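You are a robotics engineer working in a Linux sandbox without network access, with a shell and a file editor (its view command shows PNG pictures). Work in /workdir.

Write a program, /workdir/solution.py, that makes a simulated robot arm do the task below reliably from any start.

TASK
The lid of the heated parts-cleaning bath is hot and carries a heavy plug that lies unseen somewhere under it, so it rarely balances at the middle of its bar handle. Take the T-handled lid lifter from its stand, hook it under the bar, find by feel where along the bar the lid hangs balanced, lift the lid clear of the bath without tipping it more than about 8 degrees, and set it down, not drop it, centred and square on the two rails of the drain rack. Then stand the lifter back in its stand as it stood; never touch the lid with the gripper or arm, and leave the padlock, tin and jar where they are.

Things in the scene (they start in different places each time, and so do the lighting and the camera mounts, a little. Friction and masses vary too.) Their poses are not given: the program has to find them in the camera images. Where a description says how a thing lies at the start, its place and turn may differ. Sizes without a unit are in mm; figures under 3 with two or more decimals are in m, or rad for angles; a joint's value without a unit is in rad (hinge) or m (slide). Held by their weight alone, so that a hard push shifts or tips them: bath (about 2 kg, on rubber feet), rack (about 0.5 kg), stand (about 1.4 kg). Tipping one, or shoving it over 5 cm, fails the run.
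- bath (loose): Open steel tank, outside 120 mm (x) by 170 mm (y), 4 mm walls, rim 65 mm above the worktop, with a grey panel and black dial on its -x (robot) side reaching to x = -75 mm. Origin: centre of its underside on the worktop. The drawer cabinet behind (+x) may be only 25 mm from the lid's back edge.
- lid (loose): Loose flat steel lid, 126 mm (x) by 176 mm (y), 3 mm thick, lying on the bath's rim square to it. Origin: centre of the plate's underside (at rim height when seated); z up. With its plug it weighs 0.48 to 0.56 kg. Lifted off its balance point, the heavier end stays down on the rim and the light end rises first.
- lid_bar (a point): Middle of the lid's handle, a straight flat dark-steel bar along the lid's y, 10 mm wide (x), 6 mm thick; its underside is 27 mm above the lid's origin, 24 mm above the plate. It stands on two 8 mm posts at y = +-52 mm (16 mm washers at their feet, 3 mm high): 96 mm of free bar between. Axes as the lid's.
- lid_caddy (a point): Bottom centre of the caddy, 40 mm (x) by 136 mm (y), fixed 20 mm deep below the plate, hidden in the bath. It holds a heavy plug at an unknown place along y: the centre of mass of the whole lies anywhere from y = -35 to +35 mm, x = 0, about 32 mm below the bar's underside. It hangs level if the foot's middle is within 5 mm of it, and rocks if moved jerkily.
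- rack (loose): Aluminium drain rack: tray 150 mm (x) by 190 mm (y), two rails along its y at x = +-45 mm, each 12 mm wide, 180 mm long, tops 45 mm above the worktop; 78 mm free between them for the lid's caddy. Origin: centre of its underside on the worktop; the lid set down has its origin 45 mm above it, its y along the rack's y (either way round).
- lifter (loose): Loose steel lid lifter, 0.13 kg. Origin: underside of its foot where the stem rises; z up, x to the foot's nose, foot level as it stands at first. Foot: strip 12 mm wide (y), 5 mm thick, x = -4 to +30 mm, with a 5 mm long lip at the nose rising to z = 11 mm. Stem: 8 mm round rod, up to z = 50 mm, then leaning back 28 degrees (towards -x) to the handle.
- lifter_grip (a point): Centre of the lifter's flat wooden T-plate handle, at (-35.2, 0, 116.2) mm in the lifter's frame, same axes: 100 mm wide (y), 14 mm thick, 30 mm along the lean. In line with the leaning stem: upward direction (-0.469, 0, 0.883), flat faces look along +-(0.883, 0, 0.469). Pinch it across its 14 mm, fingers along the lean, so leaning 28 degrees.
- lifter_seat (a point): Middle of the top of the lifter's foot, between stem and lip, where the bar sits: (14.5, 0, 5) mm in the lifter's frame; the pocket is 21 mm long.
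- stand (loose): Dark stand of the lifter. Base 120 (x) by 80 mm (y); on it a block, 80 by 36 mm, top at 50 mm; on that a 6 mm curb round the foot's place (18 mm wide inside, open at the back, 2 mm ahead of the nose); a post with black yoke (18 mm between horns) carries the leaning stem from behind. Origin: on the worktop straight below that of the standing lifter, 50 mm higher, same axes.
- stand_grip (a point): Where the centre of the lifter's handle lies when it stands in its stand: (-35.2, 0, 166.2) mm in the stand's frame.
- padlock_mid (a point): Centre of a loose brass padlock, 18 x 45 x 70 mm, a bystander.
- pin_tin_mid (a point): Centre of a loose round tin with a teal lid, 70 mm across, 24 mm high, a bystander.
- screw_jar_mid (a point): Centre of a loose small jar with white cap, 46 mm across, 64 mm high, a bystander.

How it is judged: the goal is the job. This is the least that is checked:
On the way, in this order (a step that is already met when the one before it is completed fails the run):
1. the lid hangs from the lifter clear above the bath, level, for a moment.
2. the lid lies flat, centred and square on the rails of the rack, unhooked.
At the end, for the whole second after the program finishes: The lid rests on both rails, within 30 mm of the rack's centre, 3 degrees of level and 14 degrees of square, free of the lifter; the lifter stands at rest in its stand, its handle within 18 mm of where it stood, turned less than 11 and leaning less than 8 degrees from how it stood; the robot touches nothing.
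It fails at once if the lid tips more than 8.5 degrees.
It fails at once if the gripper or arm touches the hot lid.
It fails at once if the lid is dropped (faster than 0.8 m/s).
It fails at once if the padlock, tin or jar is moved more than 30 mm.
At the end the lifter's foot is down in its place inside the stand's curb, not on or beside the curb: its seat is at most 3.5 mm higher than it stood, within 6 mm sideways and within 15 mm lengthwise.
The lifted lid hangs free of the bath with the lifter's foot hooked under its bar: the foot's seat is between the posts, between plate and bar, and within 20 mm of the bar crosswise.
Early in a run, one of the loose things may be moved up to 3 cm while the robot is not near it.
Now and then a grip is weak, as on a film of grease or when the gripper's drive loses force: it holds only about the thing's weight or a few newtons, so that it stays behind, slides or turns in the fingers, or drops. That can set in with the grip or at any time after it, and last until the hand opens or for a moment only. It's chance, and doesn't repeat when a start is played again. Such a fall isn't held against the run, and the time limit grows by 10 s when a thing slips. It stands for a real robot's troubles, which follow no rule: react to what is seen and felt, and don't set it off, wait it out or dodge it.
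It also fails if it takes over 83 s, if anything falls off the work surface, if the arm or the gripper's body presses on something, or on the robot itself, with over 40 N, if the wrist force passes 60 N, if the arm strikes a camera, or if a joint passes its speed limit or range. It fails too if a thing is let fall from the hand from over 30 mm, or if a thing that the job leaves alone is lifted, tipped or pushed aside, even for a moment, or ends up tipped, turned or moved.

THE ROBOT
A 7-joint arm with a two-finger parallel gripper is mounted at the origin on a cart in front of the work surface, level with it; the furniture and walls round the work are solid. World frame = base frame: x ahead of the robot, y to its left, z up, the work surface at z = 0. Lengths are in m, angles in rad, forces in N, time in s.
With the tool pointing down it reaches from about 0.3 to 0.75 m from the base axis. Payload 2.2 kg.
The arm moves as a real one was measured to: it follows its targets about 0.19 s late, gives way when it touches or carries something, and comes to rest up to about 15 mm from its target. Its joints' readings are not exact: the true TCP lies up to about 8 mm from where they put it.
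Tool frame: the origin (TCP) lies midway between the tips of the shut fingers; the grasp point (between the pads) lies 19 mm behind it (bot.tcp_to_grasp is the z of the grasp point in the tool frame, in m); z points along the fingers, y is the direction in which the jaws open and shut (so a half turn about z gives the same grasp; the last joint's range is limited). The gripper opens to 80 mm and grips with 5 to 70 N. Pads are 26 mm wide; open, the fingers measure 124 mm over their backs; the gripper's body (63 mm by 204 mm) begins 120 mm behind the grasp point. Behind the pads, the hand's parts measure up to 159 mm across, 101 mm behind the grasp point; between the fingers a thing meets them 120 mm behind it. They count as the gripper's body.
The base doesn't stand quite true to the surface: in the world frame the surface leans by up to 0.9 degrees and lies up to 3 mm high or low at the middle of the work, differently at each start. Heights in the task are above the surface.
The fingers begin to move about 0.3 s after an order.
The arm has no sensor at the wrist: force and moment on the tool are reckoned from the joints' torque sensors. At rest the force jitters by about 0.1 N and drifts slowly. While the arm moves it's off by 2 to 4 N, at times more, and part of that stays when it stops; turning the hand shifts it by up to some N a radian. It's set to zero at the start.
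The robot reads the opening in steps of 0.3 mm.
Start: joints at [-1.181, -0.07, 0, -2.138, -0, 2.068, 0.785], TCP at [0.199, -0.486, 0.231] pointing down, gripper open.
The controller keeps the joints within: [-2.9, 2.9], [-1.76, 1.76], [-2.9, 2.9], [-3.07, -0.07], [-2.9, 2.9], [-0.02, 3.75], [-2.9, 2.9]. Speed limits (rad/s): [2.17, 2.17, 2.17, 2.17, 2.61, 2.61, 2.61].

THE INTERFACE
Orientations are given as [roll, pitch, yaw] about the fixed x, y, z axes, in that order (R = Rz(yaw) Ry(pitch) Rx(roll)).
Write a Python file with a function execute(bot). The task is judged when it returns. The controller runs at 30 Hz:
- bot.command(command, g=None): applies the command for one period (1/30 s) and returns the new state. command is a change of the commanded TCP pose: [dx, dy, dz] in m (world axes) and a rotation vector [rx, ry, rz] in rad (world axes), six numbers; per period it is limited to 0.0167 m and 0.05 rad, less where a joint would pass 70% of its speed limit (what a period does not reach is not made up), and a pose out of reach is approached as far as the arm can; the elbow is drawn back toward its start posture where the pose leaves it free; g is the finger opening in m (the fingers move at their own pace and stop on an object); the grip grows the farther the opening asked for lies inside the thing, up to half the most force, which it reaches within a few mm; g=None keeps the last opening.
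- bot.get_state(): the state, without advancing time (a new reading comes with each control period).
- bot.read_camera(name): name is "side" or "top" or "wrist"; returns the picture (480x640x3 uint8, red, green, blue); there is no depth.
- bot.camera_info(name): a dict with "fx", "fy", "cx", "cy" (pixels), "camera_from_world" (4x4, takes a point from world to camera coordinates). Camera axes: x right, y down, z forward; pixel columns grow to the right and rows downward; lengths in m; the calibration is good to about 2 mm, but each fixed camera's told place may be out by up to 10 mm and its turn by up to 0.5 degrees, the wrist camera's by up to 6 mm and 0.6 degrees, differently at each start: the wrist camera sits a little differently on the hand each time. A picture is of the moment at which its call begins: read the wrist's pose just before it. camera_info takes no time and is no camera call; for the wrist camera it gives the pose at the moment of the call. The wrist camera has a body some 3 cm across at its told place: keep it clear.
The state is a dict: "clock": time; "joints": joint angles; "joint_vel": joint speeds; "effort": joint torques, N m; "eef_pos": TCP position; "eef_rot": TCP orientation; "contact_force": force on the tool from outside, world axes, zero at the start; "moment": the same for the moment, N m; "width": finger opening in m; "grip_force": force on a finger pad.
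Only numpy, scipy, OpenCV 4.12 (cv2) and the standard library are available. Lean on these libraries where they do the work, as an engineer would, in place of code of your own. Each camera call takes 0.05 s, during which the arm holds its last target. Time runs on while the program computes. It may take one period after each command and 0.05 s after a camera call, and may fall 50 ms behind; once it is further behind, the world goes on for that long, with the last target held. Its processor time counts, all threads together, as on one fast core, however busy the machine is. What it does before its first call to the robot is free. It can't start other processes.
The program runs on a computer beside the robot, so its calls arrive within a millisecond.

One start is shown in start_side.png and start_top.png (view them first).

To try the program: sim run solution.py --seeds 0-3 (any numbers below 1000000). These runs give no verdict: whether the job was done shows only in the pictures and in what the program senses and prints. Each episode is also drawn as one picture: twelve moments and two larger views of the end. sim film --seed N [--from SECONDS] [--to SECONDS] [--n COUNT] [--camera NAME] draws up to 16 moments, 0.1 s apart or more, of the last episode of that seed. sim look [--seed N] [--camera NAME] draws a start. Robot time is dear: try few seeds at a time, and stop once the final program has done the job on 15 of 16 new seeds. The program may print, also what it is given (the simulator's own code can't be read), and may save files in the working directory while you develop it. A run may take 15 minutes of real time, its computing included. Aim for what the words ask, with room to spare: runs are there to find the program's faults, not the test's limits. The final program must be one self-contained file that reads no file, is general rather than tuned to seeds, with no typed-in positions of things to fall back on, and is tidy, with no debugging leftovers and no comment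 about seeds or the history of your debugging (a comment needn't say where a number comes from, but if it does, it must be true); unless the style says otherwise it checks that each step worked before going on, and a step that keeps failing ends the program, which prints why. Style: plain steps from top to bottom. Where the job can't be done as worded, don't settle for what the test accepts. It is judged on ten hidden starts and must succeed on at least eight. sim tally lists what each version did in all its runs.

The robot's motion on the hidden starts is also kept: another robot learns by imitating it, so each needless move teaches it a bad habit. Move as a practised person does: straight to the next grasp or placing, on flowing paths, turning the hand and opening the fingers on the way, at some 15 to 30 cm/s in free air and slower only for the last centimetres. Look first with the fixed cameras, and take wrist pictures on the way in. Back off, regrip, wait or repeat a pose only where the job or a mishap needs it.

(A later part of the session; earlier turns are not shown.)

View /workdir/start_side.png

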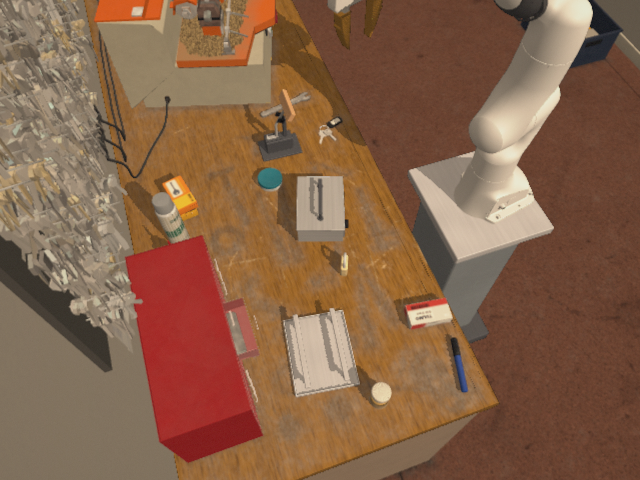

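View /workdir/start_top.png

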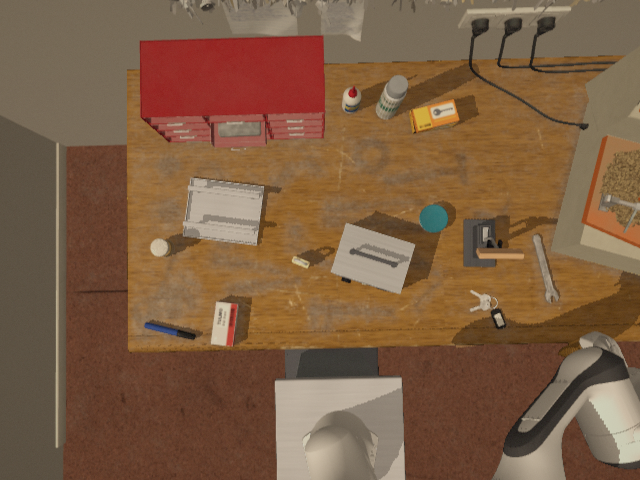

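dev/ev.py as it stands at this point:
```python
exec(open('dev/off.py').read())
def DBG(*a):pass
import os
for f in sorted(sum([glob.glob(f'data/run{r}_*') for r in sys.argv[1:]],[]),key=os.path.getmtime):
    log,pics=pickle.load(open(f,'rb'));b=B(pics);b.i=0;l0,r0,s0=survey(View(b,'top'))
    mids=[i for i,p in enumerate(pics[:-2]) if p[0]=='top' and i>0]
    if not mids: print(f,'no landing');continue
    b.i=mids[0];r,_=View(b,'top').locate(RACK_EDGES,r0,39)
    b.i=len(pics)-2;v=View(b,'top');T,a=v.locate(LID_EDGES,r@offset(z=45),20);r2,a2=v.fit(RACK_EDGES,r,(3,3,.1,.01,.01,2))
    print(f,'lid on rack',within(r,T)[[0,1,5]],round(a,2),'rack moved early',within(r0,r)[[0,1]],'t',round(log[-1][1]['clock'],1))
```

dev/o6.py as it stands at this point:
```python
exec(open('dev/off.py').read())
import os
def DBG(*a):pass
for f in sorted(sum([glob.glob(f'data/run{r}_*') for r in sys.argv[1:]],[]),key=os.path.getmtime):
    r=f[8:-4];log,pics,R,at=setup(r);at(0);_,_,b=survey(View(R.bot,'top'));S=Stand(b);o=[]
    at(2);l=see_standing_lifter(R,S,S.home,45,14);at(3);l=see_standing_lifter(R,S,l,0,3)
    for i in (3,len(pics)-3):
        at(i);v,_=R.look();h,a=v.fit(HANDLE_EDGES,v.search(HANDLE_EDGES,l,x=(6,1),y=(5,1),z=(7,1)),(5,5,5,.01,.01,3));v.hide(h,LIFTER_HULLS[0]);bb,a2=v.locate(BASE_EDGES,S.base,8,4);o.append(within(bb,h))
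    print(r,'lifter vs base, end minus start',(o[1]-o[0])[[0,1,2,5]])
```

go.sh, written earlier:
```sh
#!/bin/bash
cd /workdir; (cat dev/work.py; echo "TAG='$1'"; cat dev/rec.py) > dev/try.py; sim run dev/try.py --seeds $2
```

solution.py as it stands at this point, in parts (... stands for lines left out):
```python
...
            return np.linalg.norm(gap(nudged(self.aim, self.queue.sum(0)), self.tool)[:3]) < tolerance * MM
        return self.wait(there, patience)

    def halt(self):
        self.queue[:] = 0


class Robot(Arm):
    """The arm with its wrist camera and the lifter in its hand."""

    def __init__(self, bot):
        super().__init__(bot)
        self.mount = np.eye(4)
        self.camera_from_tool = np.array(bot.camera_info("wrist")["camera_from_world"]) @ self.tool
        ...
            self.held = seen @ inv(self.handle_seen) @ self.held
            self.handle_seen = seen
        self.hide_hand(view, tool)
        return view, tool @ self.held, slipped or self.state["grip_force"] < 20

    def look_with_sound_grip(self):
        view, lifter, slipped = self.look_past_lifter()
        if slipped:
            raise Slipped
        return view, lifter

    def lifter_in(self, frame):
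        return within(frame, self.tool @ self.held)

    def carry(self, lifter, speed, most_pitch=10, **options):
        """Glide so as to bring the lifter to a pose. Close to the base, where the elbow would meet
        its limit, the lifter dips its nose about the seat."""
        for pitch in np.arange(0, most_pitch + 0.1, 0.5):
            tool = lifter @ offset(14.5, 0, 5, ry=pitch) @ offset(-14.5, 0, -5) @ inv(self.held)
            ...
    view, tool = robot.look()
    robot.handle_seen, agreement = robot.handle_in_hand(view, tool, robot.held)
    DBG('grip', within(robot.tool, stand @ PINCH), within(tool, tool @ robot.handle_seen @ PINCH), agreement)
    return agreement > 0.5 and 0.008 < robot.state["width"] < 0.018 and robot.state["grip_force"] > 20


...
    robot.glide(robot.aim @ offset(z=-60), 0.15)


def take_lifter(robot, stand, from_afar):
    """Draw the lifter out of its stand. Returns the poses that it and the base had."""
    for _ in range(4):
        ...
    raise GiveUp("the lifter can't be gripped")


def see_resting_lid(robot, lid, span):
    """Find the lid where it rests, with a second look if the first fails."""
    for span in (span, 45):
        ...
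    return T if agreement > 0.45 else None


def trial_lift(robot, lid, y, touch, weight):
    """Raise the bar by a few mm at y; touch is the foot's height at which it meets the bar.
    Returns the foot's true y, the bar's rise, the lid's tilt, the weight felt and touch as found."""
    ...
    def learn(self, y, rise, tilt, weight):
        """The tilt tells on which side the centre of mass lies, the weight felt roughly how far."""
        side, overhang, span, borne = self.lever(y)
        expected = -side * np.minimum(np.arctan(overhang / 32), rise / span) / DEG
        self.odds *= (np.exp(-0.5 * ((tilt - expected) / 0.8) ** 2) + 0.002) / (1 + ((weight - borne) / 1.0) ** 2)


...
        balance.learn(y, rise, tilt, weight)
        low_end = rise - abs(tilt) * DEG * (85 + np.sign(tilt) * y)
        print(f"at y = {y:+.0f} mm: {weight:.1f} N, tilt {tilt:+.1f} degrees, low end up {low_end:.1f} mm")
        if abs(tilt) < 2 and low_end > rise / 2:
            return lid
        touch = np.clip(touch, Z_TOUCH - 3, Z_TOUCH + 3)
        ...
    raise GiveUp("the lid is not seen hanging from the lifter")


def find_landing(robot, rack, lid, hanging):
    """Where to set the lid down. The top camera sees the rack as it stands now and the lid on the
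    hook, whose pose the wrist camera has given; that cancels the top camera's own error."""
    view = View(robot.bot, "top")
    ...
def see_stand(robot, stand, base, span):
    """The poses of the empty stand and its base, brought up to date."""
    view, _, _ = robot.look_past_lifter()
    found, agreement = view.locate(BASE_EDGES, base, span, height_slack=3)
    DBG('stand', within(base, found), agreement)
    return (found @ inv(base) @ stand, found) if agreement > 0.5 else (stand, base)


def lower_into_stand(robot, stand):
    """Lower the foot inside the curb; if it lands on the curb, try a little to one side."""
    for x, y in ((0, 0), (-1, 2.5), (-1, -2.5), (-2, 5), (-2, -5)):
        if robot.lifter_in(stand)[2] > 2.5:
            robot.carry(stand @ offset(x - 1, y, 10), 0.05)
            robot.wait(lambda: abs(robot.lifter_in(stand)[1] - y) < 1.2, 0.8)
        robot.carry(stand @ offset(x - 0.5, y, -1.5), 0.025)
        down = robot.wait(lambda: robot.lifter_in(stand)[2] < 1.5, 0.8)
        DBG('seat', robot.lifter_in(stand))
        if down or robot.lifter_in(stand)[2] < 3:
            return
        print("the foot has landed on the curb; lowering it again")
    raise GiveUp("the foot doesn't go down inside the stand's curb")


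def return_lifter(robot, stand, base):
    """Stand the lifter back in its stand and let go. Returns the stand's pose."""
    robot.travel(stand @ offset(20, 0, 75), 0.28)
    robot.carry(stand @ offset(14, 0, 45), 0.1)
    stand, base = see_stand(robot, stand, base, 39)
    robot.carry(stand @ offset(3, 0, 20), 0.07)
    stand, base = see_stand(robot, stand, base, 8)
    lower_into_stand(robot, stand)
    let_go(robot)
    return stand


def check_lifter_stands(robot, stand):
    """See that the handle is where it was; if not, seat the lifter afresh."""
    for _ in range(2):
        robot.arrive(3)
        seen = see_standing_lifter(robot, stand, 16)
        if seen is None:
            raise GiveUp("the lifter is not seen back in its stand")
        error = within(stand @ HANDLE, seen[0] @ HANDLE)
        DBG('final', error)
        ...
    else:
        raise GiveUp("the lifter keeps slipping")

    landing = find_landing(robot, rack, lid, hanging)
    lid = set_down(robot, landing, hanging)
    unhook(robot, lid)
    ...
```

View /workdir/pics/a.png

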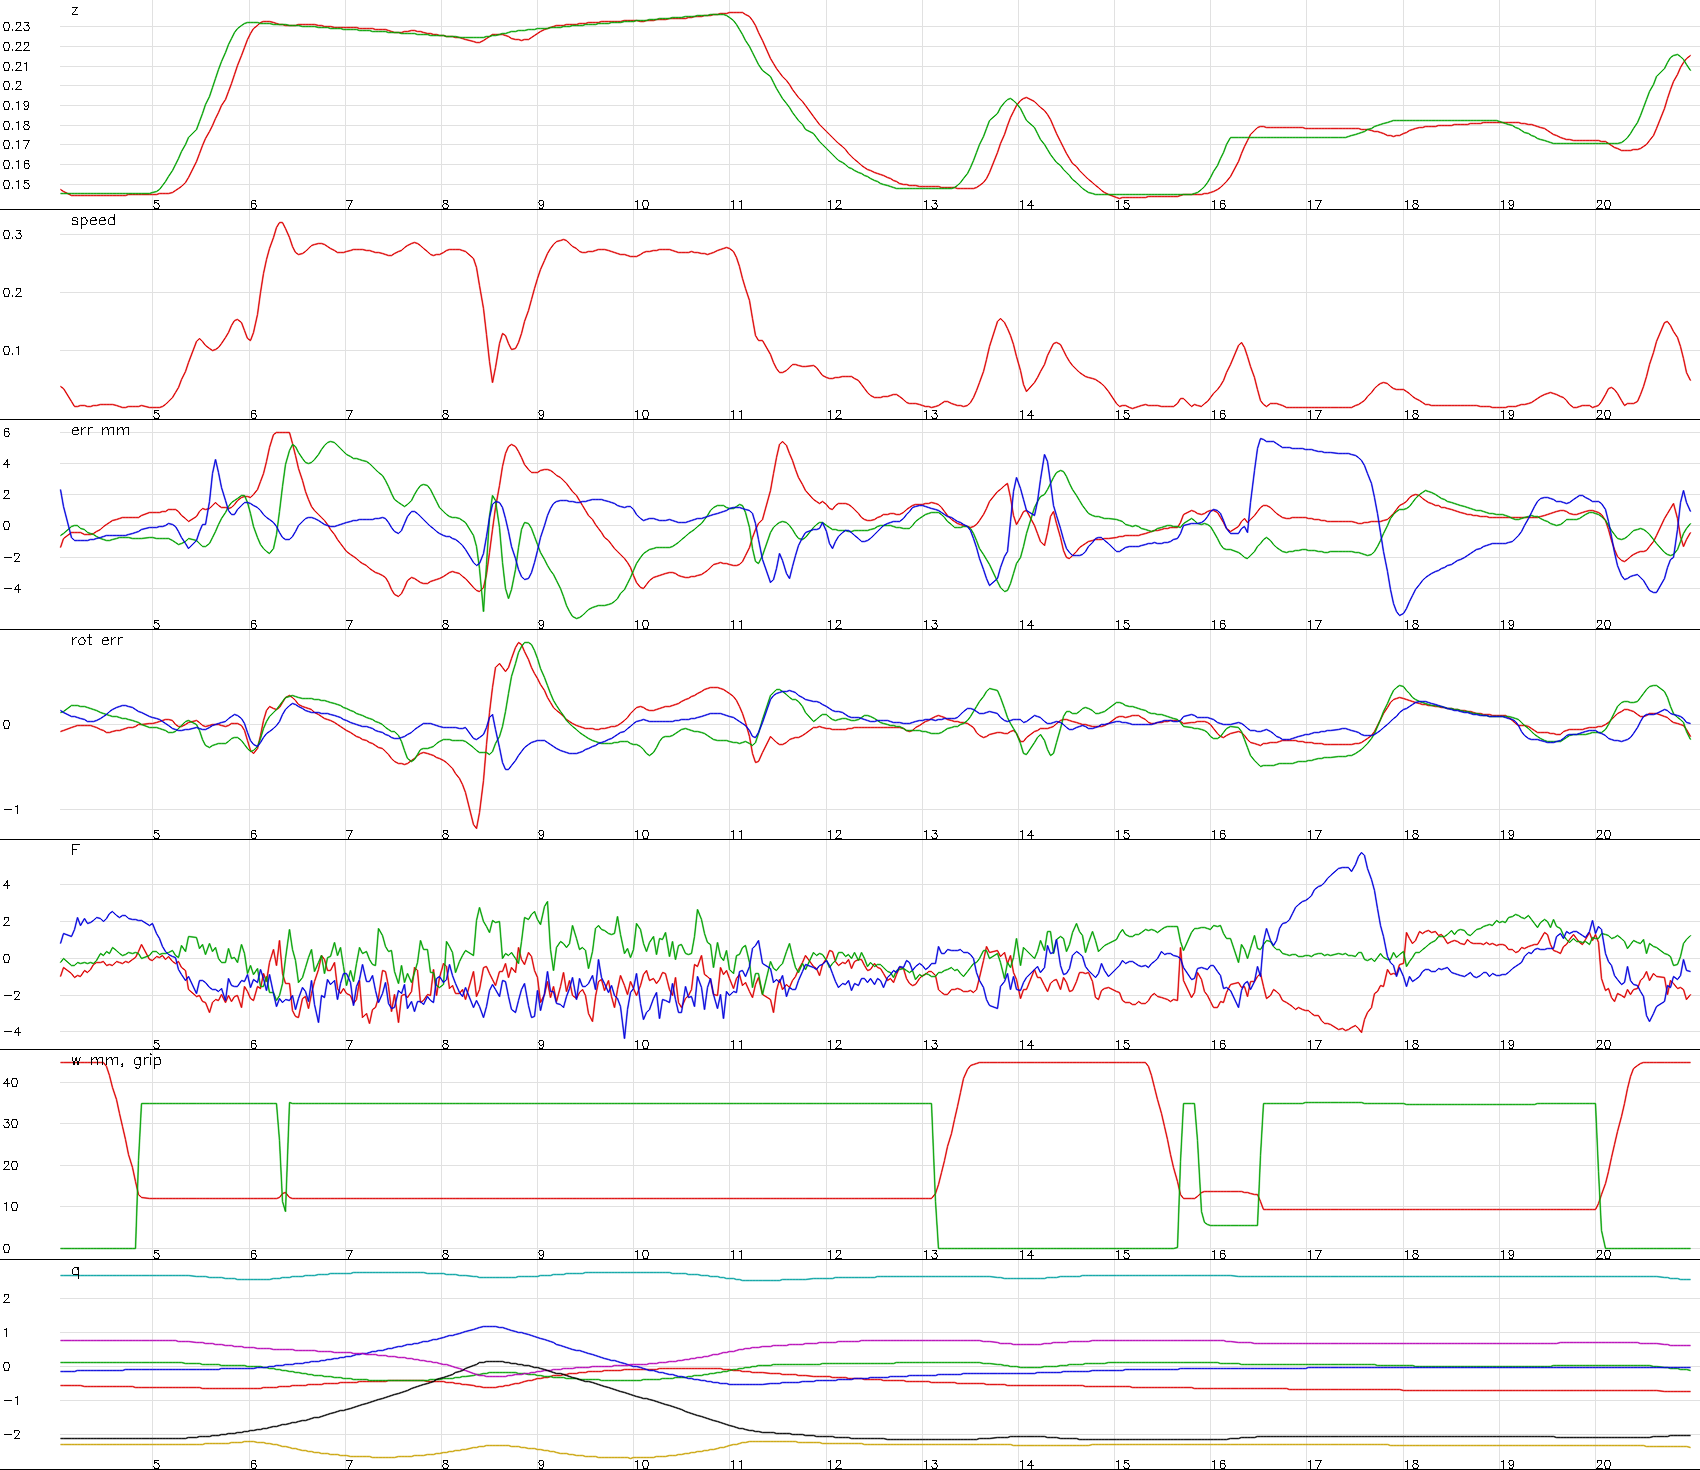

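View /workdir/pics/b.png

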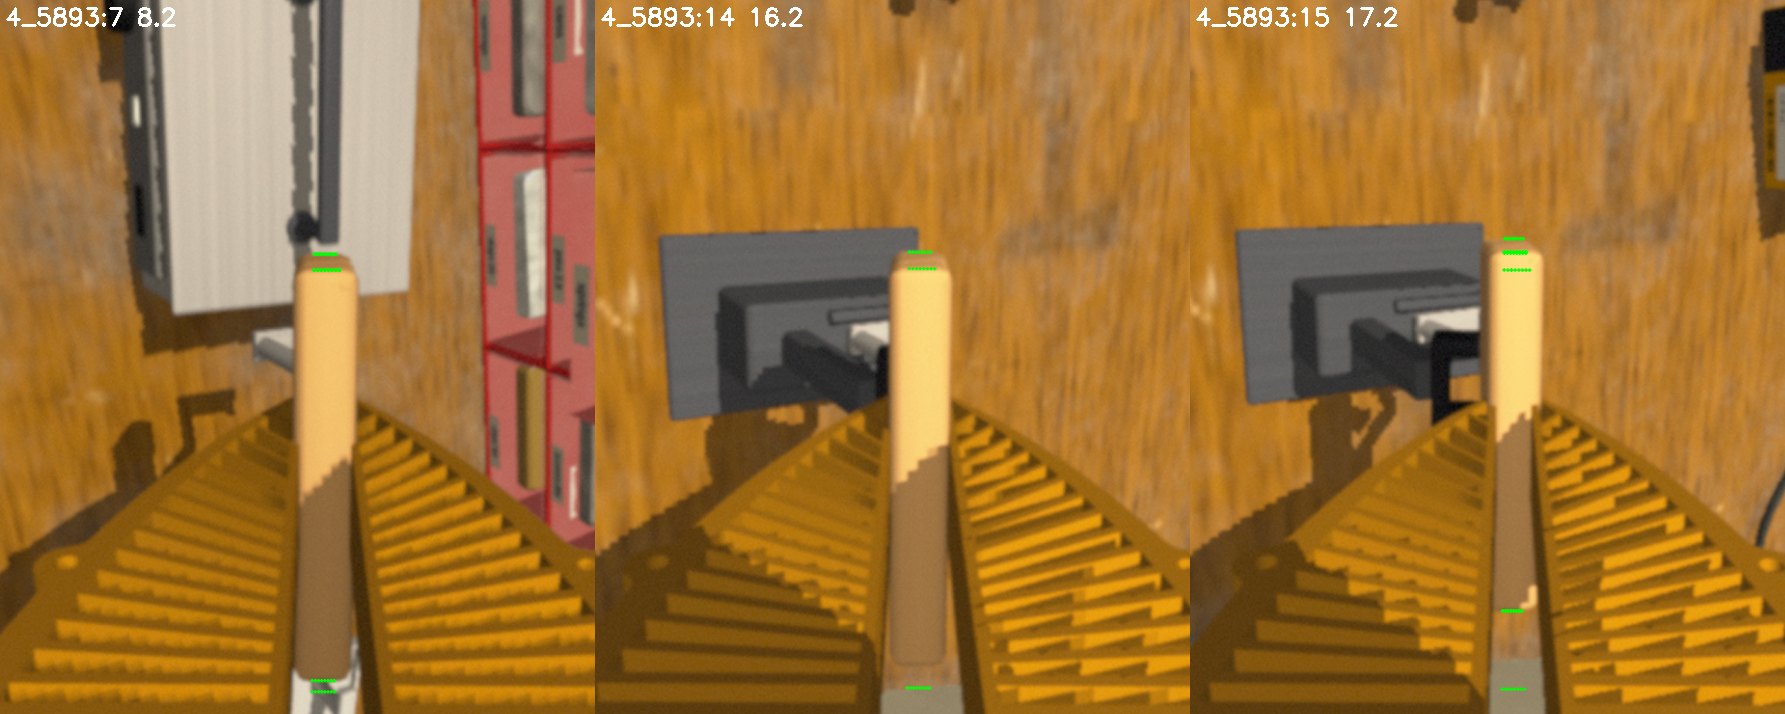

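```bash
cd /workdir; export OPENBLAS_NUM_THREADS=1; python3 - <<'E'
exec(open('dev/ed.py').read())
rep('''    def halt(self):
        self.queue[:] = 0
''','''    def halt(self):
        self.queue[:] = 0

    def stay(self):
        """Take the present pose as the aim, so as not to go on pressing."""
        self.halt()
        self.aim = self.tool.copy()
        self.trail = self.trail[-1:]
''')
rep('''    def has_lifter(self):
        return self.state["width"] > 6 * MM
''','''    def has_lifter(self):
        return self.state["width"] > 6 * MM

    def grip_is_firm(self):
        return self.has_lifter() and self.state["grip_force"] > 20
''')
rep('''slipped or self.state["grip_force"] < 20''','''slipped''')
between("    def look_with_sound_grip","    def lifter_in",'''    def look_with_sound_grip(self):
        """As look_past_lifter. One small slip of the unloaded lifter is allowed for; any other, or
        a weak grip, calls for a fresh grip."""
        view, lifter, slipped = self.look_past_lifter()
        self.slips += slipped
        x, _, z, _, ry, _ = within(np.eye(4), self.held @ PINCH)
        small = self.slips == 1 and self.load == LIFTER_WEIGHT and np.hypot(x, z) < 10 and abs(ry) < 5
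        if (slipped and not small) or not self.wait(self.grip_is_firm, 0.2):
            raise Slipped
        return view, lifter

''')
rep("        self.hooked = False\n        self.handle_seen","        self.hooked = False\n        self.slips = 0\n        self.handle_seen")
rep("    robot.handle_seen = inv(tool) @ seen\n    DBG('grip'","    robot.handle_seen, robot.slips = inv(tool) @ seen, 0\n    DBG('grip'")
rep('''0.008 < robot.state["width"] < 0.018 and robot.state["grip_force"] > 20''','''robot.state["width"] < 0.018 and robot.grip_is_firm()''')
between("def take_lifter","def see_resting_lid",'''def draw_out(robot, lifter):
    """Raise the lifter from its stand, forward of the yoke. False if it doesn't come along."""
    robot.load = LIFTER_WEIGHT
    for goal, speed, look_at in ((offset(z=25), 0.07, 7), (OVER_STAND, 0.15, 35)):
        robot.carry(lifter @ goal, speed,
                    until=lambda: robot.lifter_in(lifter)[2] > look_at or not robot.grip_is_firm())
        if not robot.grip_is_firm() or robot.look_past_lifter()[2]:
            return False
    robot.carry(lifter @ OVER_STAND, 0.15)
    return True


def take_lifter(robot, stand):
    for _ in range(4):
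        lifter = reach_for_lifter(robot, stand)
        if grip_lifter(robot, lifter):
            if draw_out(robot, lifter):
                return
            robot.halt()
            robot.arrive(patience=0.25)
            robot.stay()
            if robot.has_lifter():
                robot.look_past_lifter()
                lower_into_stand(robot, stand)
        print("the grip on the lifter is not sound; gripping again")
        let_go(robot)
    raise GiveUp("the lifter can't be gripped")


''')
rep("def trial_lift(robot, lid, y, touch, weight):","def trial_lift(robot, lid, y, touch, weight):")
rep("    top = touch + 5\n","    wanted = np.clip(0.08 * (79 - abs(y)), 4.8, 5.7)      # less where the rim's end is near\n    top = touch + wanted\n")
rep("        if rise > 3.3:","        if rise > wanted - 1.8:")
rep("top += min(5 - rise, 3)","top += min(wanted - rise, 3)")
rep('''        expected = -side * np.minimum(np.arctan(overhang / 32), rise / span) / DEG
        self.odds *= (np.exp(-0.5 * ((tilt - expected) / 0.8) ** 2) + 0.002) / (1 + ((weight - borne) / 1.0) ** 2)''','''        # Hanging free, the lid leans a little even while its centre of mass is over the foot.
        free = 0.35 * np.minimum(np.abs(self.places - y), 6) + np.arctan(overhang / 32) / DEG
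        expected = -side * np.minimum(free, rise / span / DEG)
        self.odds *= (np.exp(-0.5 * ((tilt - expected) / 0.7) ** 2) + 0.002) / (1 + ((weight - borne) / 1.1) ** 2)''')
rep("if abs(tilt) < 2 and low_end > rise / 2:","if abs(tilt) < 1.6 and low_end > 0.45 * rise:")
rep("def find_landing(robot, rack, lid, hanging):","def find_landing(robot, rack, lid, hanging, stand):")
rep("find_landing(robot, rack, lid, hanging)\n","find_landing(robot, rack, lid, hanging, stand)\n")
rep('''    way[2:5] = (RAIL_HEIGHT - RIM_HEIGHT) * MM, 0, 0
    return nudged(lid, way)''','''    way[2:5] = 0
    landing = nudged(lid, way)
    bench = np.interp(landing[1, 3], (stand.base[1, 3], lid[1, 3]),
                      (stand.base[2, 3] - STAND_HEIGHT * MM, lid[2, 3] - RIM_HEIGHT * MM))
    landing[2, 3] = bench + RAIL_HEIGHT * MM
    return landing''')
rep("span, height_slack=3)","span)")
between("def lower_into_stand","def check_lifter",'''def lower_into_stand(robot, stand):
    """Lower the foot inside the curb; if it lands on the curb, try a little to one side."""
    def height():
        return robot.lifter_in(stand.home)[2]

    for x, y in ((-0.5, 0), (-2, 3), (-2, -3)):
        if height() < 3.2:
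            break
        robot.carry(stand.home @ offset(x - 0.5, y, 11), 0.06)
        robot.wait(lambda: 8 < height() < 18, 1)
        see_empty_stand(robot, stand, 8)
        robot.carry(stand.home @ offset(x - 0.5, y, 9), 0.03)
        robot.wait(lambda: abs(robot.lifter_in(stand.home)[1] - y) < 1.2, 1)
        integral, hanging = robot.integral.copy(), robot.felt_weight()
        robot.carry(stand.home @ offset(x, y, -1), 0.025)
        robot.wait(lambda: height() < 1.8 or robot.felt_weight(2) < hanging - 5, 1)
        DBG('seat', robot.lifter_in(stand.home), robot.felt_weight(2) - hanging)
        robot.stay()
        robot.integral = integral
    return height() < 3.2


def return_lifter(robot, stand):
    """Stand the lifter back in its stand and let go. False if the foot didn't go right down."""
    robot.travel(stand.home @ OVER_STAND, 0.28)
    robot.carry(stand.home @ offset(14, 0, 45), 0.12)
    see_empty_stand(robot, stand, 39)
    robot.carry(stand.home @ offset(3, 0, 22), 0.09)
    seated = lower_into_stand(robot, stand)
    let_go(robot)
    return seated


''')
save()
E
dev/go.sh 5 7-11 > /tmp/o; grep -v ' slip \[.* 0.0$' /tmp/o | grep -v 'survey\|mount\|drawn'; python3 dev/ev.py 5;python3 dev/o6.py 5
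```

```text
seed 7: ran (32.92 s, 0.38 s of it while the program computed)
  peaks (forces smoothed over 0.04 s; joint_speed as a share of its limit): {'wrist_N': 8.46, 'joint_speed': 0.55}
  printed:
    2.9 p2 standing [ 470.6 -402.6   44.7   -0.6   -0.     1.1] 0.88 [-0.  -0.   0.   0.  -0.  -0.1] 1.0
    3.4 p3 standing [ 470.9 -401.6   47.1   -0.5   -0.4    1. ] 0.9 [ 0.   0.  -0.   0.  -0.  -0.1] 0.98
    4.2 p4 standing [ 471.2 -400.5   47.1   -0.5   -0.4    0.9] 0.79 [ 0.3  0.1 -0.   0.  -0.   0. ] 0.94
    5.0 p5 grip [ 0.9 -0.5 -0.5 -0.  -0.   0.1] [ 0.5  0.   0.4  0.  -0.6 -0. ] 1.0
    7.9 p8 lid [589.6  84.6  70.7  -0.3  -1.1 -18.2] 0.92
    8.1 p9 lid [590.4  85.4  71.8  -0.2  -1.2 -18.2] 0.95
    8.9 p10 lid [590.9  87.   71.6  -0.1  -1.  -18.1] 0.91
    9.8 p11 lid [590.6  86.5  71.9  -0.   -1.1 -18.1] 0.99
    9.8 p11 hooked [-17.2   1.    9.2  -0.    0.1   0.1]
    11.8 p12 raised [-2.3 -1.2 -0.8  0.6  0.2  0.2] 1.0
    11.8 p12 trial [-13.3  -0.2  26.1  -0.    0.1  -0. ] 2.11 0.64 4.06
    12.4 p13 raised [-1.7 -0.9  2.5  3.1  0.1 -0.1] 1.0
    12.4 p13 trial [-12.6  -0.8  29.2  -0.1   0.   -0. ] 5.29 3.12 4.72
    at y = +1 mm: 4.7 N, tilt +3.1 degrees, low end up 0.9 mm
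    13.3 p14 lid [588.8  85.4  72.1   0.   -1.2 -18.2] 0.99
    15.1 p15 raised [-2.6 -0.6 -1.2 -0.7  0.1 -0.4] 0.97
    15.1 p15 trial [-13.6 -15.8  26.5   0.1   0.1  -0. ] 1.92 -0.71 6.42
    15.8 p16 raised [-2.5 -0.7  1.7 -1.8  1.  -0.2] 0.97
    15.8 p16 trial [-12.9 -15.3  29.6   0.1   0.1  -0.1] 4.94 -1.77 6.07
    at y = -15 mm: 6.1 N, tilt -1.8 degrees, low end up 2.0 mm
    16.7 p17 lid [587.2  84.6  72.4   0.2  -1.2 -18.4] 0.96
    18.2 p18 raised [-1.3  0.6  0.3 -0.9  1.1 -0.3] 0.97
    18.2 p18 trial [-12.6 -10.3  28.    0.1   0.   -0.1] 3.42 -0.88 4.98
    18.7 p19 raised [-1.7 -0.3  2.1 -0.9  1.1 -0. ] 0.93
    18.7 p19 trial [-12.9 -11.   30.3  -0.    0.   -0. ] 5.15 -0.85 4.95
    at y = -11 mm: 4.9 N, tilt -0.9 degrees, low end up 3.8 mm
    19.7 p20 raised [-1.9 -0.2 -0.8 -1.2  1.8 -0.1] 0.94
    19.7 p21 landing [ 3.3  0.3 -0. ] 0.86 0.79 [496.4 307.7   0.    0.   -0.    9.7] 0.65
    22.4 p21 landed [ 1.6  0.8  4.1  0.1 -0.1  0.2] -2.81 -0.64
    23.8 p23 unhooked [-0.4  2.3 -0.9 -0.5 -0.   0. ] 0.75
    27.0 p24 stand [ 0.3 -2.1 -0.1  0.   0.  -0.1] 0.96
    27.8 p25 stand [-0.1  1.5 -0.   0.  -0.  -0.1] 0.96
    28.4 p25 seat [ 2.  -2.7  8.4 -0.4 -0.2  0.1] -5.22
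    28.6 p26 stand [-0.1  0.4 -0.   0.  -0.  -0. ] 0.96
    29.8 p26 seat [-0.2  3.3  2.7 -0.  -0.3  0.1] -5.04
    31.4 p27 standing [ 470.2 -402.8   46.6   -0.5   -0.4   -0.2] 0.84 [ 1.2  1.  -0.1  0.  -0.   1. ] 0.96
    31.4 p27 final [-0.8 -0.3  0.5 -0.4  0.  -0.8]
    done: the lid is on the rack and the lifter in its stand
    saved /workdir/data/run5_1911.pkl t=31.5 q4min -2.92
seed 8: ran (43.67 s, 0.33 s of it while the program computed)
  peaks (forces smoothed over 0.04 s; joint_speed as a share of its limit): {'wrist_N': 6.69, 'joint_speed': 0.41}
  printed:
    2.7 p2 standing [ 460.1 -291.8   51.1   -1.3    0.2  -18. ] 0.86 [-0.  -0.1 -0.   0.  -0.  -0.1] 1.0
    3.2 p3 standing [ 460.9 -291.1   51.9   -1.2    0.1  -18.3] 0.9 [ 0.  0. -0.  0. -0.  0.] 0.96
    4.0 p4 standing [ 461.4 -290.1   51.5   -1.2    0.   -18.3] 0.79 [ 0.1  0.7 -0.   0.  -0.   0.1] 0.96
    4.8 p5 grip [ 0.6 -0.4 -0.3 -0.   0.  -0. ] [ 0.6  0.  -2.7  0.  -0.9 -0. ] 0.75
    7.7 p8 lid [595.3 225.2  67.6  -0.5  -0.7  -5.3] 0.88
    8.0 p9 slip [-0.2  2.8  0.3] 1.0 2.0
    8.0 p9 lid [596.7 226.1  68.2  -0.8  -0.9  -5.5] 0.94
    8.7 p10 slip [-0.3  2.8  0.3] 0.96 2.0
    8.7 p10 lid [596.7 226.4  68.2  -0.8  -0.8  -5.5] 0.87
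    9.7 p11 lid [596.8 225.8  68.5  -0.7  -0.8  -5.5] 0.98
    9.7 p11 hooked [-17.1   1.    9.1   0.    0.1   0.1]
    11.6 p12 slip [-0.1  0.  -0.3] 0.67 3.0
    11.6 p12 SLIP [-0.7  5.4 -0.2] 1.0
    the lifter has slipped; taking it back to its stand for a fresh grip
    13.2 p13 unhooked [-3.2  0.3  0.6  0.  -0.1  1.3] 0.99
    15.8 p14 stand [ 0.3 -3.1 -0.   0.   0.  -0.1] 0.89
    16.6 p15 stand [-0.5  2.4 -0.   0.  -0.   0. ] 0.95
    17.8 p15 seat [ 0.8 -1.1  1.4 -0.1 -0.3 -0.1] -0.18
    18.7 p16 standing [ 461.3 -289.7   51.9   -1.1   -0.4  -18.1] 0.91 [-0.  -0.1 -0.   0.  -0.  -0.1] 0.96
    19.1 p17 standing [ 460.6 -290.9   51.7   -1.3   -0.3  -18.2] 0.98 [-0.   0.1 -0.   0.   0.  -0.1] 0.96
    20.0 p18 standing [ 461.4 -289.8   51.5   -1.2   -0.3  -18.2] 0.76 [ 0.1  0.4 -0.   0.  -0.  -0.1] 0.96
    20.8 p19 grip [ 0.4 -0.8  0.   0.   0.   0. ] [ 0.2  0.  -2.6 -0.  -0.9  0. ] 0.75
    23.7 p22 lid [592.5 225.   67.6  -0.5  -0.8  -3.9] 0.85
    24.0 p23 slip [-0.2  2.9  0.3] 0.96 2.0
    24.0 p23 lid [593.5 226.   69.   -0.8  -0.7  -4.1] 0.95
    24.7 p24 slip [-0.3 -0.  -0.2] 0.67 2.0
    24.7 p24 lid [593.3 226.5  68.8  -0.7  -0.6  -4.1] 0.92
    25.7 p25 slip [-0.1  3.   0.5] 0.79 2.0
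    25.7 p25 lid [593.7 225.9  68.9  -0.7  -0.7  -4.1] 0.98
    25.7 p25 hooked [-17.5   0.7   9.2   0.1   0.1   0. ]
    27.1 p26 slip [-0.2 -0.  -0.2] 0.67 2.0
    27.1 p26 raised [ 0.5  2.3  2.7  3.3 -0.  -0.2] 0.99
    27.1 p26 trial [-12.4   0.4  26.    0.    0.   -0. ] 5.36 3.26 4.28
    at y = -1 mm: 4.3 N, tilt +3.3 degrees, low end up 0.9 mm
    28.0 p27 slip [-0.2 -0.  -0.2] 0.67 2.0
    28.0 p27 lid [592.8 225.9  69.1  -0.3  -1.1  -3.6] 0.98
    29.5 p28 slip [-0.2 -0.  -0.4] 0.67 2.0
    29.5 p28 raised [-1.  -1.2  0.7 -2.1  0.2  0.4] 0.93
    29.5 p28 trial [-13.1 -20.4  24.8  -0.    0.    0. ] 4.26 -2.14 5.39
    at y = -20 mm: 5.4 N, tilt -2.1 degrees, low end up 0.6 mm
    30.4 p29 slip [-0.2 -0.  -0.2] 0.67 2.0
    30.4 p29 lid [591.5 223.4  69.    0.1  -1.5  -3.6] 0.84
    31.7 p30 slip [-0.2 -0.  -0.3] 0.67 2.0
    31.7 p30 raised [-1.3  0.1  1.1  0.1  0.5 -0. ] 0.91
    31.7 p30 trial [-12.9 -12.3  25.2   0.    0.   -0. ] 4.02 0.12 5.15
    at y = -12 mm: 5.1 N, tilt +0.1 degrees, low end up 3.9 mm
    32.7 p31 slip [-0.3 -0.  -0.4] 0.67 2.0
    32.7 p31 raised [-0.5  0.3  0.2 -0.6  0.6  0.1] 0.97
    32.7 p32 landing [5.8 6.4 0. ] 1.34 0.77 [640.  -19.8   0.   -0.   -0.   -3.6] 0.93
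    35.7 p32 landed [ 3.2  0.4  0.2  0.  -0.5  0. ] -2.56 -3.11
    37.0 p34 unhooked [-3.1  0.8  0.  -0.6  0.4 -0.1] 0.77
    38.9 p35 stand [ 0.1 -3.  -0.   0.   0.  -0.1] 0.89
    39.7 p36 stand [-0.2  2.5 -0.   0.   0.  -0. ] 0.96
    40.9 p36 seat [ 1.   0.5  1.3 -0.1 -0.2  0. ] -1.2
    42.2 p37 standing [ 461.2 -290.9   52.    -1.2   -0.3  -18.5] 0.83 [-0.6 -0.2 -0.   0.  -0.   0.2] 0.98
    42.2 p37 final [ 0.7  0.9 -0.3 -0.1  0.  -0.1]
    done: the lid is on the rack and the lifter in its stand
    saved /workdir/data/run5_5475.pkl t=42.3 q4min -2.81
seed 9: ran (38.62 s, 0.43 s of it while the program computed)
  peaks (forces smoothed over 0.04 s; joint_speed as a share of its limit): {'wrist_N': 6.71, 'joint_speed': 0.52}
  printed:
    2.6 p2 standing [ 511.  -378.4   52.3   -1.4    0.4  -16.4] 0.9 [-0.  -0.1 -0.  -0.  -0.  -0.1] 1.0
    3.1 p3 standing [ 511.1 -378.5   52.3   -1.2    0.4  -16.6] 0.84 [ 0.   0.  -0.   0.  -0.  -0.2] 0.96
    3.9 p4 standing [ 511.  -377.8   52.9   -1.2    0.4  -16.7] 0.81 [ 0.3  0.5 -0.1  0.  -0.   0. ] 0.94
    4.7 p5 grip [ 0.9 -1.2 -0.4  0.   0.   0.2] [ 0.7 -0.  -0.5 -0.  -0.5  0. ] 1.0
    6.1 p8 stand [-0.1 -0.5 -0.   0.  -0.  -0. ] 0.98
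    7.5 p8 seat [ 1.5 -0.7  3.4 -0.1 -0.4 -0.1] -5.18
    8.2 p9 stand [ 0.2  0.2  0.   0.  -0.   0. ] 1.0
    9.0 p9 seat [ 0.1  2.5  3.5 -0.1 -0.3 -0.1] -5.81
    9.7 p10 stand [-0.2 -0.1 -0.   0.  -0.   0. ] 1.0
    10.5 p10 seat [ 0.  -2.7  3.4 -0.1 -0.3 -0.1] -5.09
    the grip on the lifter is not sound; gripping again
    11.4 p11 standing [ 511.2 -377.1   53.5   -2.     0.6  -17. ] 0.59 [ 0.   0.  -0.   0.  -0.   0.3] 0.96
    11.8 p12 standing [ 510.8 -377.5   52.3   -2.     0.7  -17. ] 0.72 [ 0.  -0.1 -0.   0.  -0.   0.2] 0.94
    12.7 p13 standing [ 511.8 -377.    52.2   -2.     0.7  -17. ] 0.55 [ 0.1 -0.  -0.   0.  -0.   0.3] 0.91
    13.5 p14 grip [-0.  -0.1 -0.5 -0.   0.  -0. ] [-0.   0.  -0.5 -0.   0.  -0. ] 0.0
    the grip on the lifter is not sound; gripping again
    14.4 p15 standing [ 510.9 -378.4   54.3   -1.8    0.5  -16.7] 0.66 [-0.   1.3 -0.   0.  -0.  -0.1] 0.92
    14.8 p16 standing [ 509.8 -378.4   55.7   -0.7    0.2  -16.1] 0.71 [ 0.   0.7 -0.  -0.   0.  -0.7] 0.95
    15.6 p17 standing [ 510.6 -378.2   55.    -0.7    0.2  -15.9] 0.84 [-0.1  0.6  0.1 -0.   0.  -0.8] 0.92
    16.4 p18 grip [ 0.   0.1 -0.2 -0.1 -0.  -0. ] [-1.   0.   1.6 -0.  -1.1  0. ] 1.0
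    18.6 p21 lid [547.8 -41.9  66.8  -1.    0.   11. ] 0.93
    18.9 p22 lid [549.2 -40.7  68.1  -1.1  -0.1  10.9] 0.99
    19.7 p23 lid [550.3 -39.9  68.3  -1.1  -0.   10.9] 0.97
    20.7 p24 lid [550.7 -40.   68.4  -1.   -0.1  10.9] 1.0
    20.7 p24 hooked [-16.9   0.    9.2  -0.1   0.1   0.1]
    22.1 p25 raised [-1.2 -1.3  2.  -2.3  0.4 -0.2] 1.0
    22.1 p25 trial [-12.6   0.1  26.1  -0.    0.    0. ] 4.7 -2.33 4.39
    at y = +1 mm: 4.4 N, tilt -2.3 degrees, low end up 1.5 mm
    22.9 p26 lid [549.4 -40.   68.5  -1.   -0.2  10.4] 1.0
    24.7 p27 raised [-1.7 -1.6  1.3 -1.1  1.1 -0. ] 1.0
    24.7 p27 trial [-13.   16.3  25.3  -0.1   0.1  -0. ] 3.87 -1.1 4.6
    at y = +17 mm: 4.6 N, tilt -1.1 degrees, low end up 2.7 mm
    25.7 p28 raised [-1.  -1.7 -0.  -1.1  1.1 -0. ] 1.0
    25.8 p29 landing [-3.9 -5.7  0.2] 1.16 0.78 [572.  316.4   0.    0.   -0.   11.6] 0.96
    29.4 p29 landed [ 3.4  0.8 -1.5  0.1 -0.4 -0. ] -2.72 -3.19
    30.6 p31 unhooked [-2.   0.  -0.6  0.2 -0.1  0.1] 0.87
    34.0 p32 stand [-0.1 -1.4 -0.   0.   0.   0.1] 0.93
    34.8 p33 stand [-0.2  1.6 -0.   0.  -0.  -0.2] 0.91
    35.8 p33 seat [ 0.  -0.4  1.7 -0.1 -0.1 -0. ] -1.25
    37.1 p34 standing [ 509.5 -378.3   54.3   -0.7    0.2  -16.6] 0.81 [ 0.3  0.3 -0.   0.  -0.   0. ] 0.96
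    37.1 p34 final [-0.   0.2 -0.1  0.  -0.   0. ]
    done: the lid is on the rack and the lifter in its stand
    saved /workdir/data/run5_5109.pkl t=37.2 q4min -2.82
seed 10: ran (21.58 s, 0.55 s of it while the program computed)
  peaks (forces smoothed over 0.04 s; joint_speed as a share of its limit): {'wrist_N': 6.3, 'joint_speed': 0.51}
  printed:
    2.6 p2 standing [ 531.2 -332.6   51.4   -0.7    0.5  -20.9] 0.86 [-0.  -0.1  0.  -0.   0.  -0.2] 1.0
    3.2 p3 standing [ 532.  -331.9   51.1   -0.6    0.4  -21. ] 0.84 [ 0.   0.   0.  -0.   0.  -0.1] 0.96
    4.0 p4 standing [ 532.1 -331.    50.9   -0.6    0.4  -20.9] 0.86 [ 0.3  0.3  0.  -0.   0.  -0.1] 0.94
    4.8 p5 grip [ 0.3 -0.8 -0.5 -0.   0.1 -0. ] [-0.  -0.   0.1  0.  -0.2 -0. ] 0.67
    7.6 p8 lid [593.9 152.9  70.5  -0.4  -0.1 -17.1] 0.88
    7.9 p9 lid [594.9 154.   71.6  -0.5  -0.1 -17.1] 0.9
    8.6 p10 lid [595.1 155.   71.7  -0.4  -0.  -17.1] 0.88
    9.6 p11 lid [595.2 154.4  71.8  -0.2  -0.  -17. ] 0.87
    9.6 p11 hooked [-17.4   0.7   9.3  -0.    0.   -0.1]
    11.2 p12 raised [-0.2 -0.9  0.5 -1.1  1.1  0.1] 0.91
    11.2 p12 trial [-12.7   0.7  26.    0.    0.1   0. ] 3.32 -1.14 3.29
    11.8 p13 raised [-0.8 -2.4  2.8 -2.7  1.   0.1] 0.92
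    11.8 p13 trial [-13.2   0.   28.4   0.    0.1  -0.1] 5.47 -2.71 3.16
    at y = +1 mm: 3.2 N, tilt -2.7 degrees, low end up 1.8 mm
    12.8 p14 lid [594.9 152.3  71.8  -0.2  -0.2 -17. ] 0.87
    14.3 p15 raised [-1.9  1.   1.9  1.   0.5 -0. ] 0.96
    14.3 p15 trial [-12.4  24.8  25.8   0.   -0.   -0.1] 5.23 1.04 4.35
    at y = +24 mm: 4.4 N, tilt +1.0 degrees, low end up 3.4 mm
    15.2 p16 raised [-2.1  7.9  2.3 17.3  2.9 -1.5] 0.53
    15.3 p17 landing [ 9.4 11.4  4. ] 0.91 0.71 [ 633.2 -168.8    0.    -0.    -0.     9.7] 0.95
    stopped: the rails are not felt under the lid
    saved /workdir/data/run5_8108.pkl t=20.0 q4min -2.67
seed 11: ran (42.8 s, 0.3 s of it while the program computed)
  peaks (forces smoothed over 0.04 s; joint_speed as a share of its limit): {'wrist_N': 6.86, 'joint_speed': 0.56}
  printed:
    2.7 p2 standing [ 464.1 -414.3   54.    -2.    -0.5   -7.1] 0.81 [ 0.  -0.2 -0.1  0.  -0.  -0.2] 0.98
    3.2 p3 standing [ 464.5 -414.2   54.6   -2.2   -0.7   -8.1] 0.76 [ 0.1  0.1 -0.   0.  -0.   0.5] 0.79
    4.1 p4 standing [ 465.3 -413.    54.    -2.2   -0.7   -8.1] 0.71 [ 0.1  0.1 -0.   0.   0.   0.3] 0.8
    4.9 p5 grip [ 0.2 -0.1 -0.3 -0.1 -0.   0. ] [ 1.2  0.  -1.1 -0.  -1.1  0. ] 0.67
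    8.1 p8 SLIP [0. 0. 0.] 0.5
    8.1 p8 lid [457.5 181.4  66.1  -0.8  -2.  -21.8] 0.73
    8.5 p9 SLIP [-0.  0. -0.] 0.5
    8.5 p9 lid [460.5 183.   65.2  -1.2  -1.7 -21.8] 0.88
    9.2 p10 lid [461.1 183.6  64.7  -0.9  -1.2 -21.6] 0.95
    10.2 p11 lid [461.6 183.2  64.9  -0.9  -1.3 -21.7] 0.95
    10.2 p11 hooked [-18.1   0.9   8.4   0.    0.3   0.1]
    11.8 p12 SLIP [-5.   6.1  0.7] 0.55
    the lifter has slipped; taking it back to its stand for a fresh grip
    13.3 p13 unhooked [-3.1 -1.6  1.1  0.2 -0.2 -1.2] 0.93
    16.3 p14 stand [ 0.5 -2.2 -0.   0.  -0.   0. ] 0.84
    17.1 p15 stand [-0.7  2.4 -0.   0.   0.  -0.1] 0.66
    18.2 p15 seat [-0.3 -0.   1.8 -0.1 -0.1 -0. ] -0.14
    19.2 p16 standing [ 466.2 -414.4   49.3   -2.2   -0.3   -9. ] 0.79 [ 0.1  0.5  0.1 -0.   0.   1.2] 0.92
    19.6 p17 standing [ 466.2 -414.9   49.    -2.4   -0.4   -8.9] 0.91 [-0.1  0.4  0.  -0.  -0.   1.1] 0.95
    20.4 p18 standing [ 466.2 -414.    49.4   -2.3   -0.4   -9.1] 0.79 [ 0.5  0.9 -0.  -0.  -0.   1.3] 0.94
    21.2 p19 grip [ 0.8 -0.9 -0.3  0.   0.   0.1] [ 0.9  0.  -0.8  0.   0.5  0. ] 0.67
    24.5 p22 lid [454.2 181.1  67.1  -0.9  -1.9 -23.1] 0.73
    24.8 p23 lid [456.8 182.9  66.6  -1.   -1.5 -23. ] 0.88
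    25.6 p24 lid [456.9 182.8  65.9  -0.8  -1.1 -22.9] 0.93
    26.6 p25 lid [457.7 182.2  65.9  -0.6  -1.1 -22.8] 0.98
    26.6 p25 hooked [-18.5   0.8   8.9  -0.1   0.2  -0. ]
    28.0 p26 raised [ 2.2 -0.4  5.  -5.1 -0.3  1. ] 0.84
    28.0 p26 trial [-13.    0.4  26.1   0.    0.1   0. ] 7.52 -5.13 4.34
    at y = -1 mm: 4.3 N, tilt -5.1 degrees, low end up 0.4 mm
    28.8 p27 lid [458.9 181.4  65.8  -0.3  -1.4 -22. ] 0.82
    30.2 p28 raised [ 0.1  1.2  1.6  0.9  0.3 -0. ] 0.82
    30.2 p28 trial [-12.9  19.   23.7  -0.1   0.1  -0. ] 4.81 0.89 5.96
    at y = +18 mm: 6.0 N, tilt +0.9 degrees, low end up 3.3 mm
    31.2 p29 raised [ 1.7  0.6  0.1  0.7 -0.3 -0.1] 0.74
    31.3 p30 landing [20.2  6.2  0.8] 1.07 0.86 [ 510.6 -100.8    0.    -0.    -0.   -10.6] 0.94
    34.5 p30 landed [ 3.2  1.1 -0.3  0.2 -0.4  0.1] -2.78 -2.57
    35.8 p32 unhooked [-3.   0.8  0.8 -0.1 -0.4 -0.1] 0.81
    37.9 p33 stand [-0.1 -2.8  0.   0.  -0.  -0.1] 0.86
    38.7 p34 stand [-0.6  2.6 -0.   0.  -0.   0.1] 0.92
    40.0 p34 seat [ 1.1 -0.   1.6 -0.2 -0.2 -0. ] -1.37
    41.3 p35 standing [ 465.9 -414.8   49.8   -2.3   -0.3   -8.3] 0.88 [-0.3  0.2  0.  -0.   0.   0.6] 0.95
    41.3 p35 final [ 0.4 -0.  -0.2 -0.1  0.  -0.2]
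    done: the lid is on the rack and the lifter in its stand
    saved /workdir/data/run5_4759.pkl t=41.4 q4min -2.94
5 run
data/run5_8108.pkl lid on rack [  4.6 -22.6  -4.4] 0.39 rack moved early [  3.2 -20.7] t 19.9
data/run5_1911.pkl lid on rack [ 3.2 -1.   0.5] 0.7 rack moved early [-13.8  -4.1] t 31.4
data/run5_5109.pkl lid on rack [ 3.1 -6.8 -0.3] 0.71 rack moved early [19.9  3.8] t 37.1
data/run5_5475.pkl lid on rack [0.3 0.2 0.2] 0.53 rack moved early [15.3  4. ] t 42.2
data/run5_4759.pkl lid on rack [-0.5  1.2 -0.1] 0.86 rack moved early [-13.1  23.6] t 41.3
5_8108 lifter vs base, end minus start [16.1 11.9  1.5  1.5]
5_1911 lifter vs base, end minus start [-1.8 -0.5  1.2 -1. ]
5_5109 lifter vs base, end minus start [-0.5 -2.1  0.4 -0.5]
5_5475 lifter vs base, end minus start [-0.4  0.1  0.  -0.2]
5_4759 lifter vs base, end minus start [ 0.3  2.4 -2.  -0.2]
```

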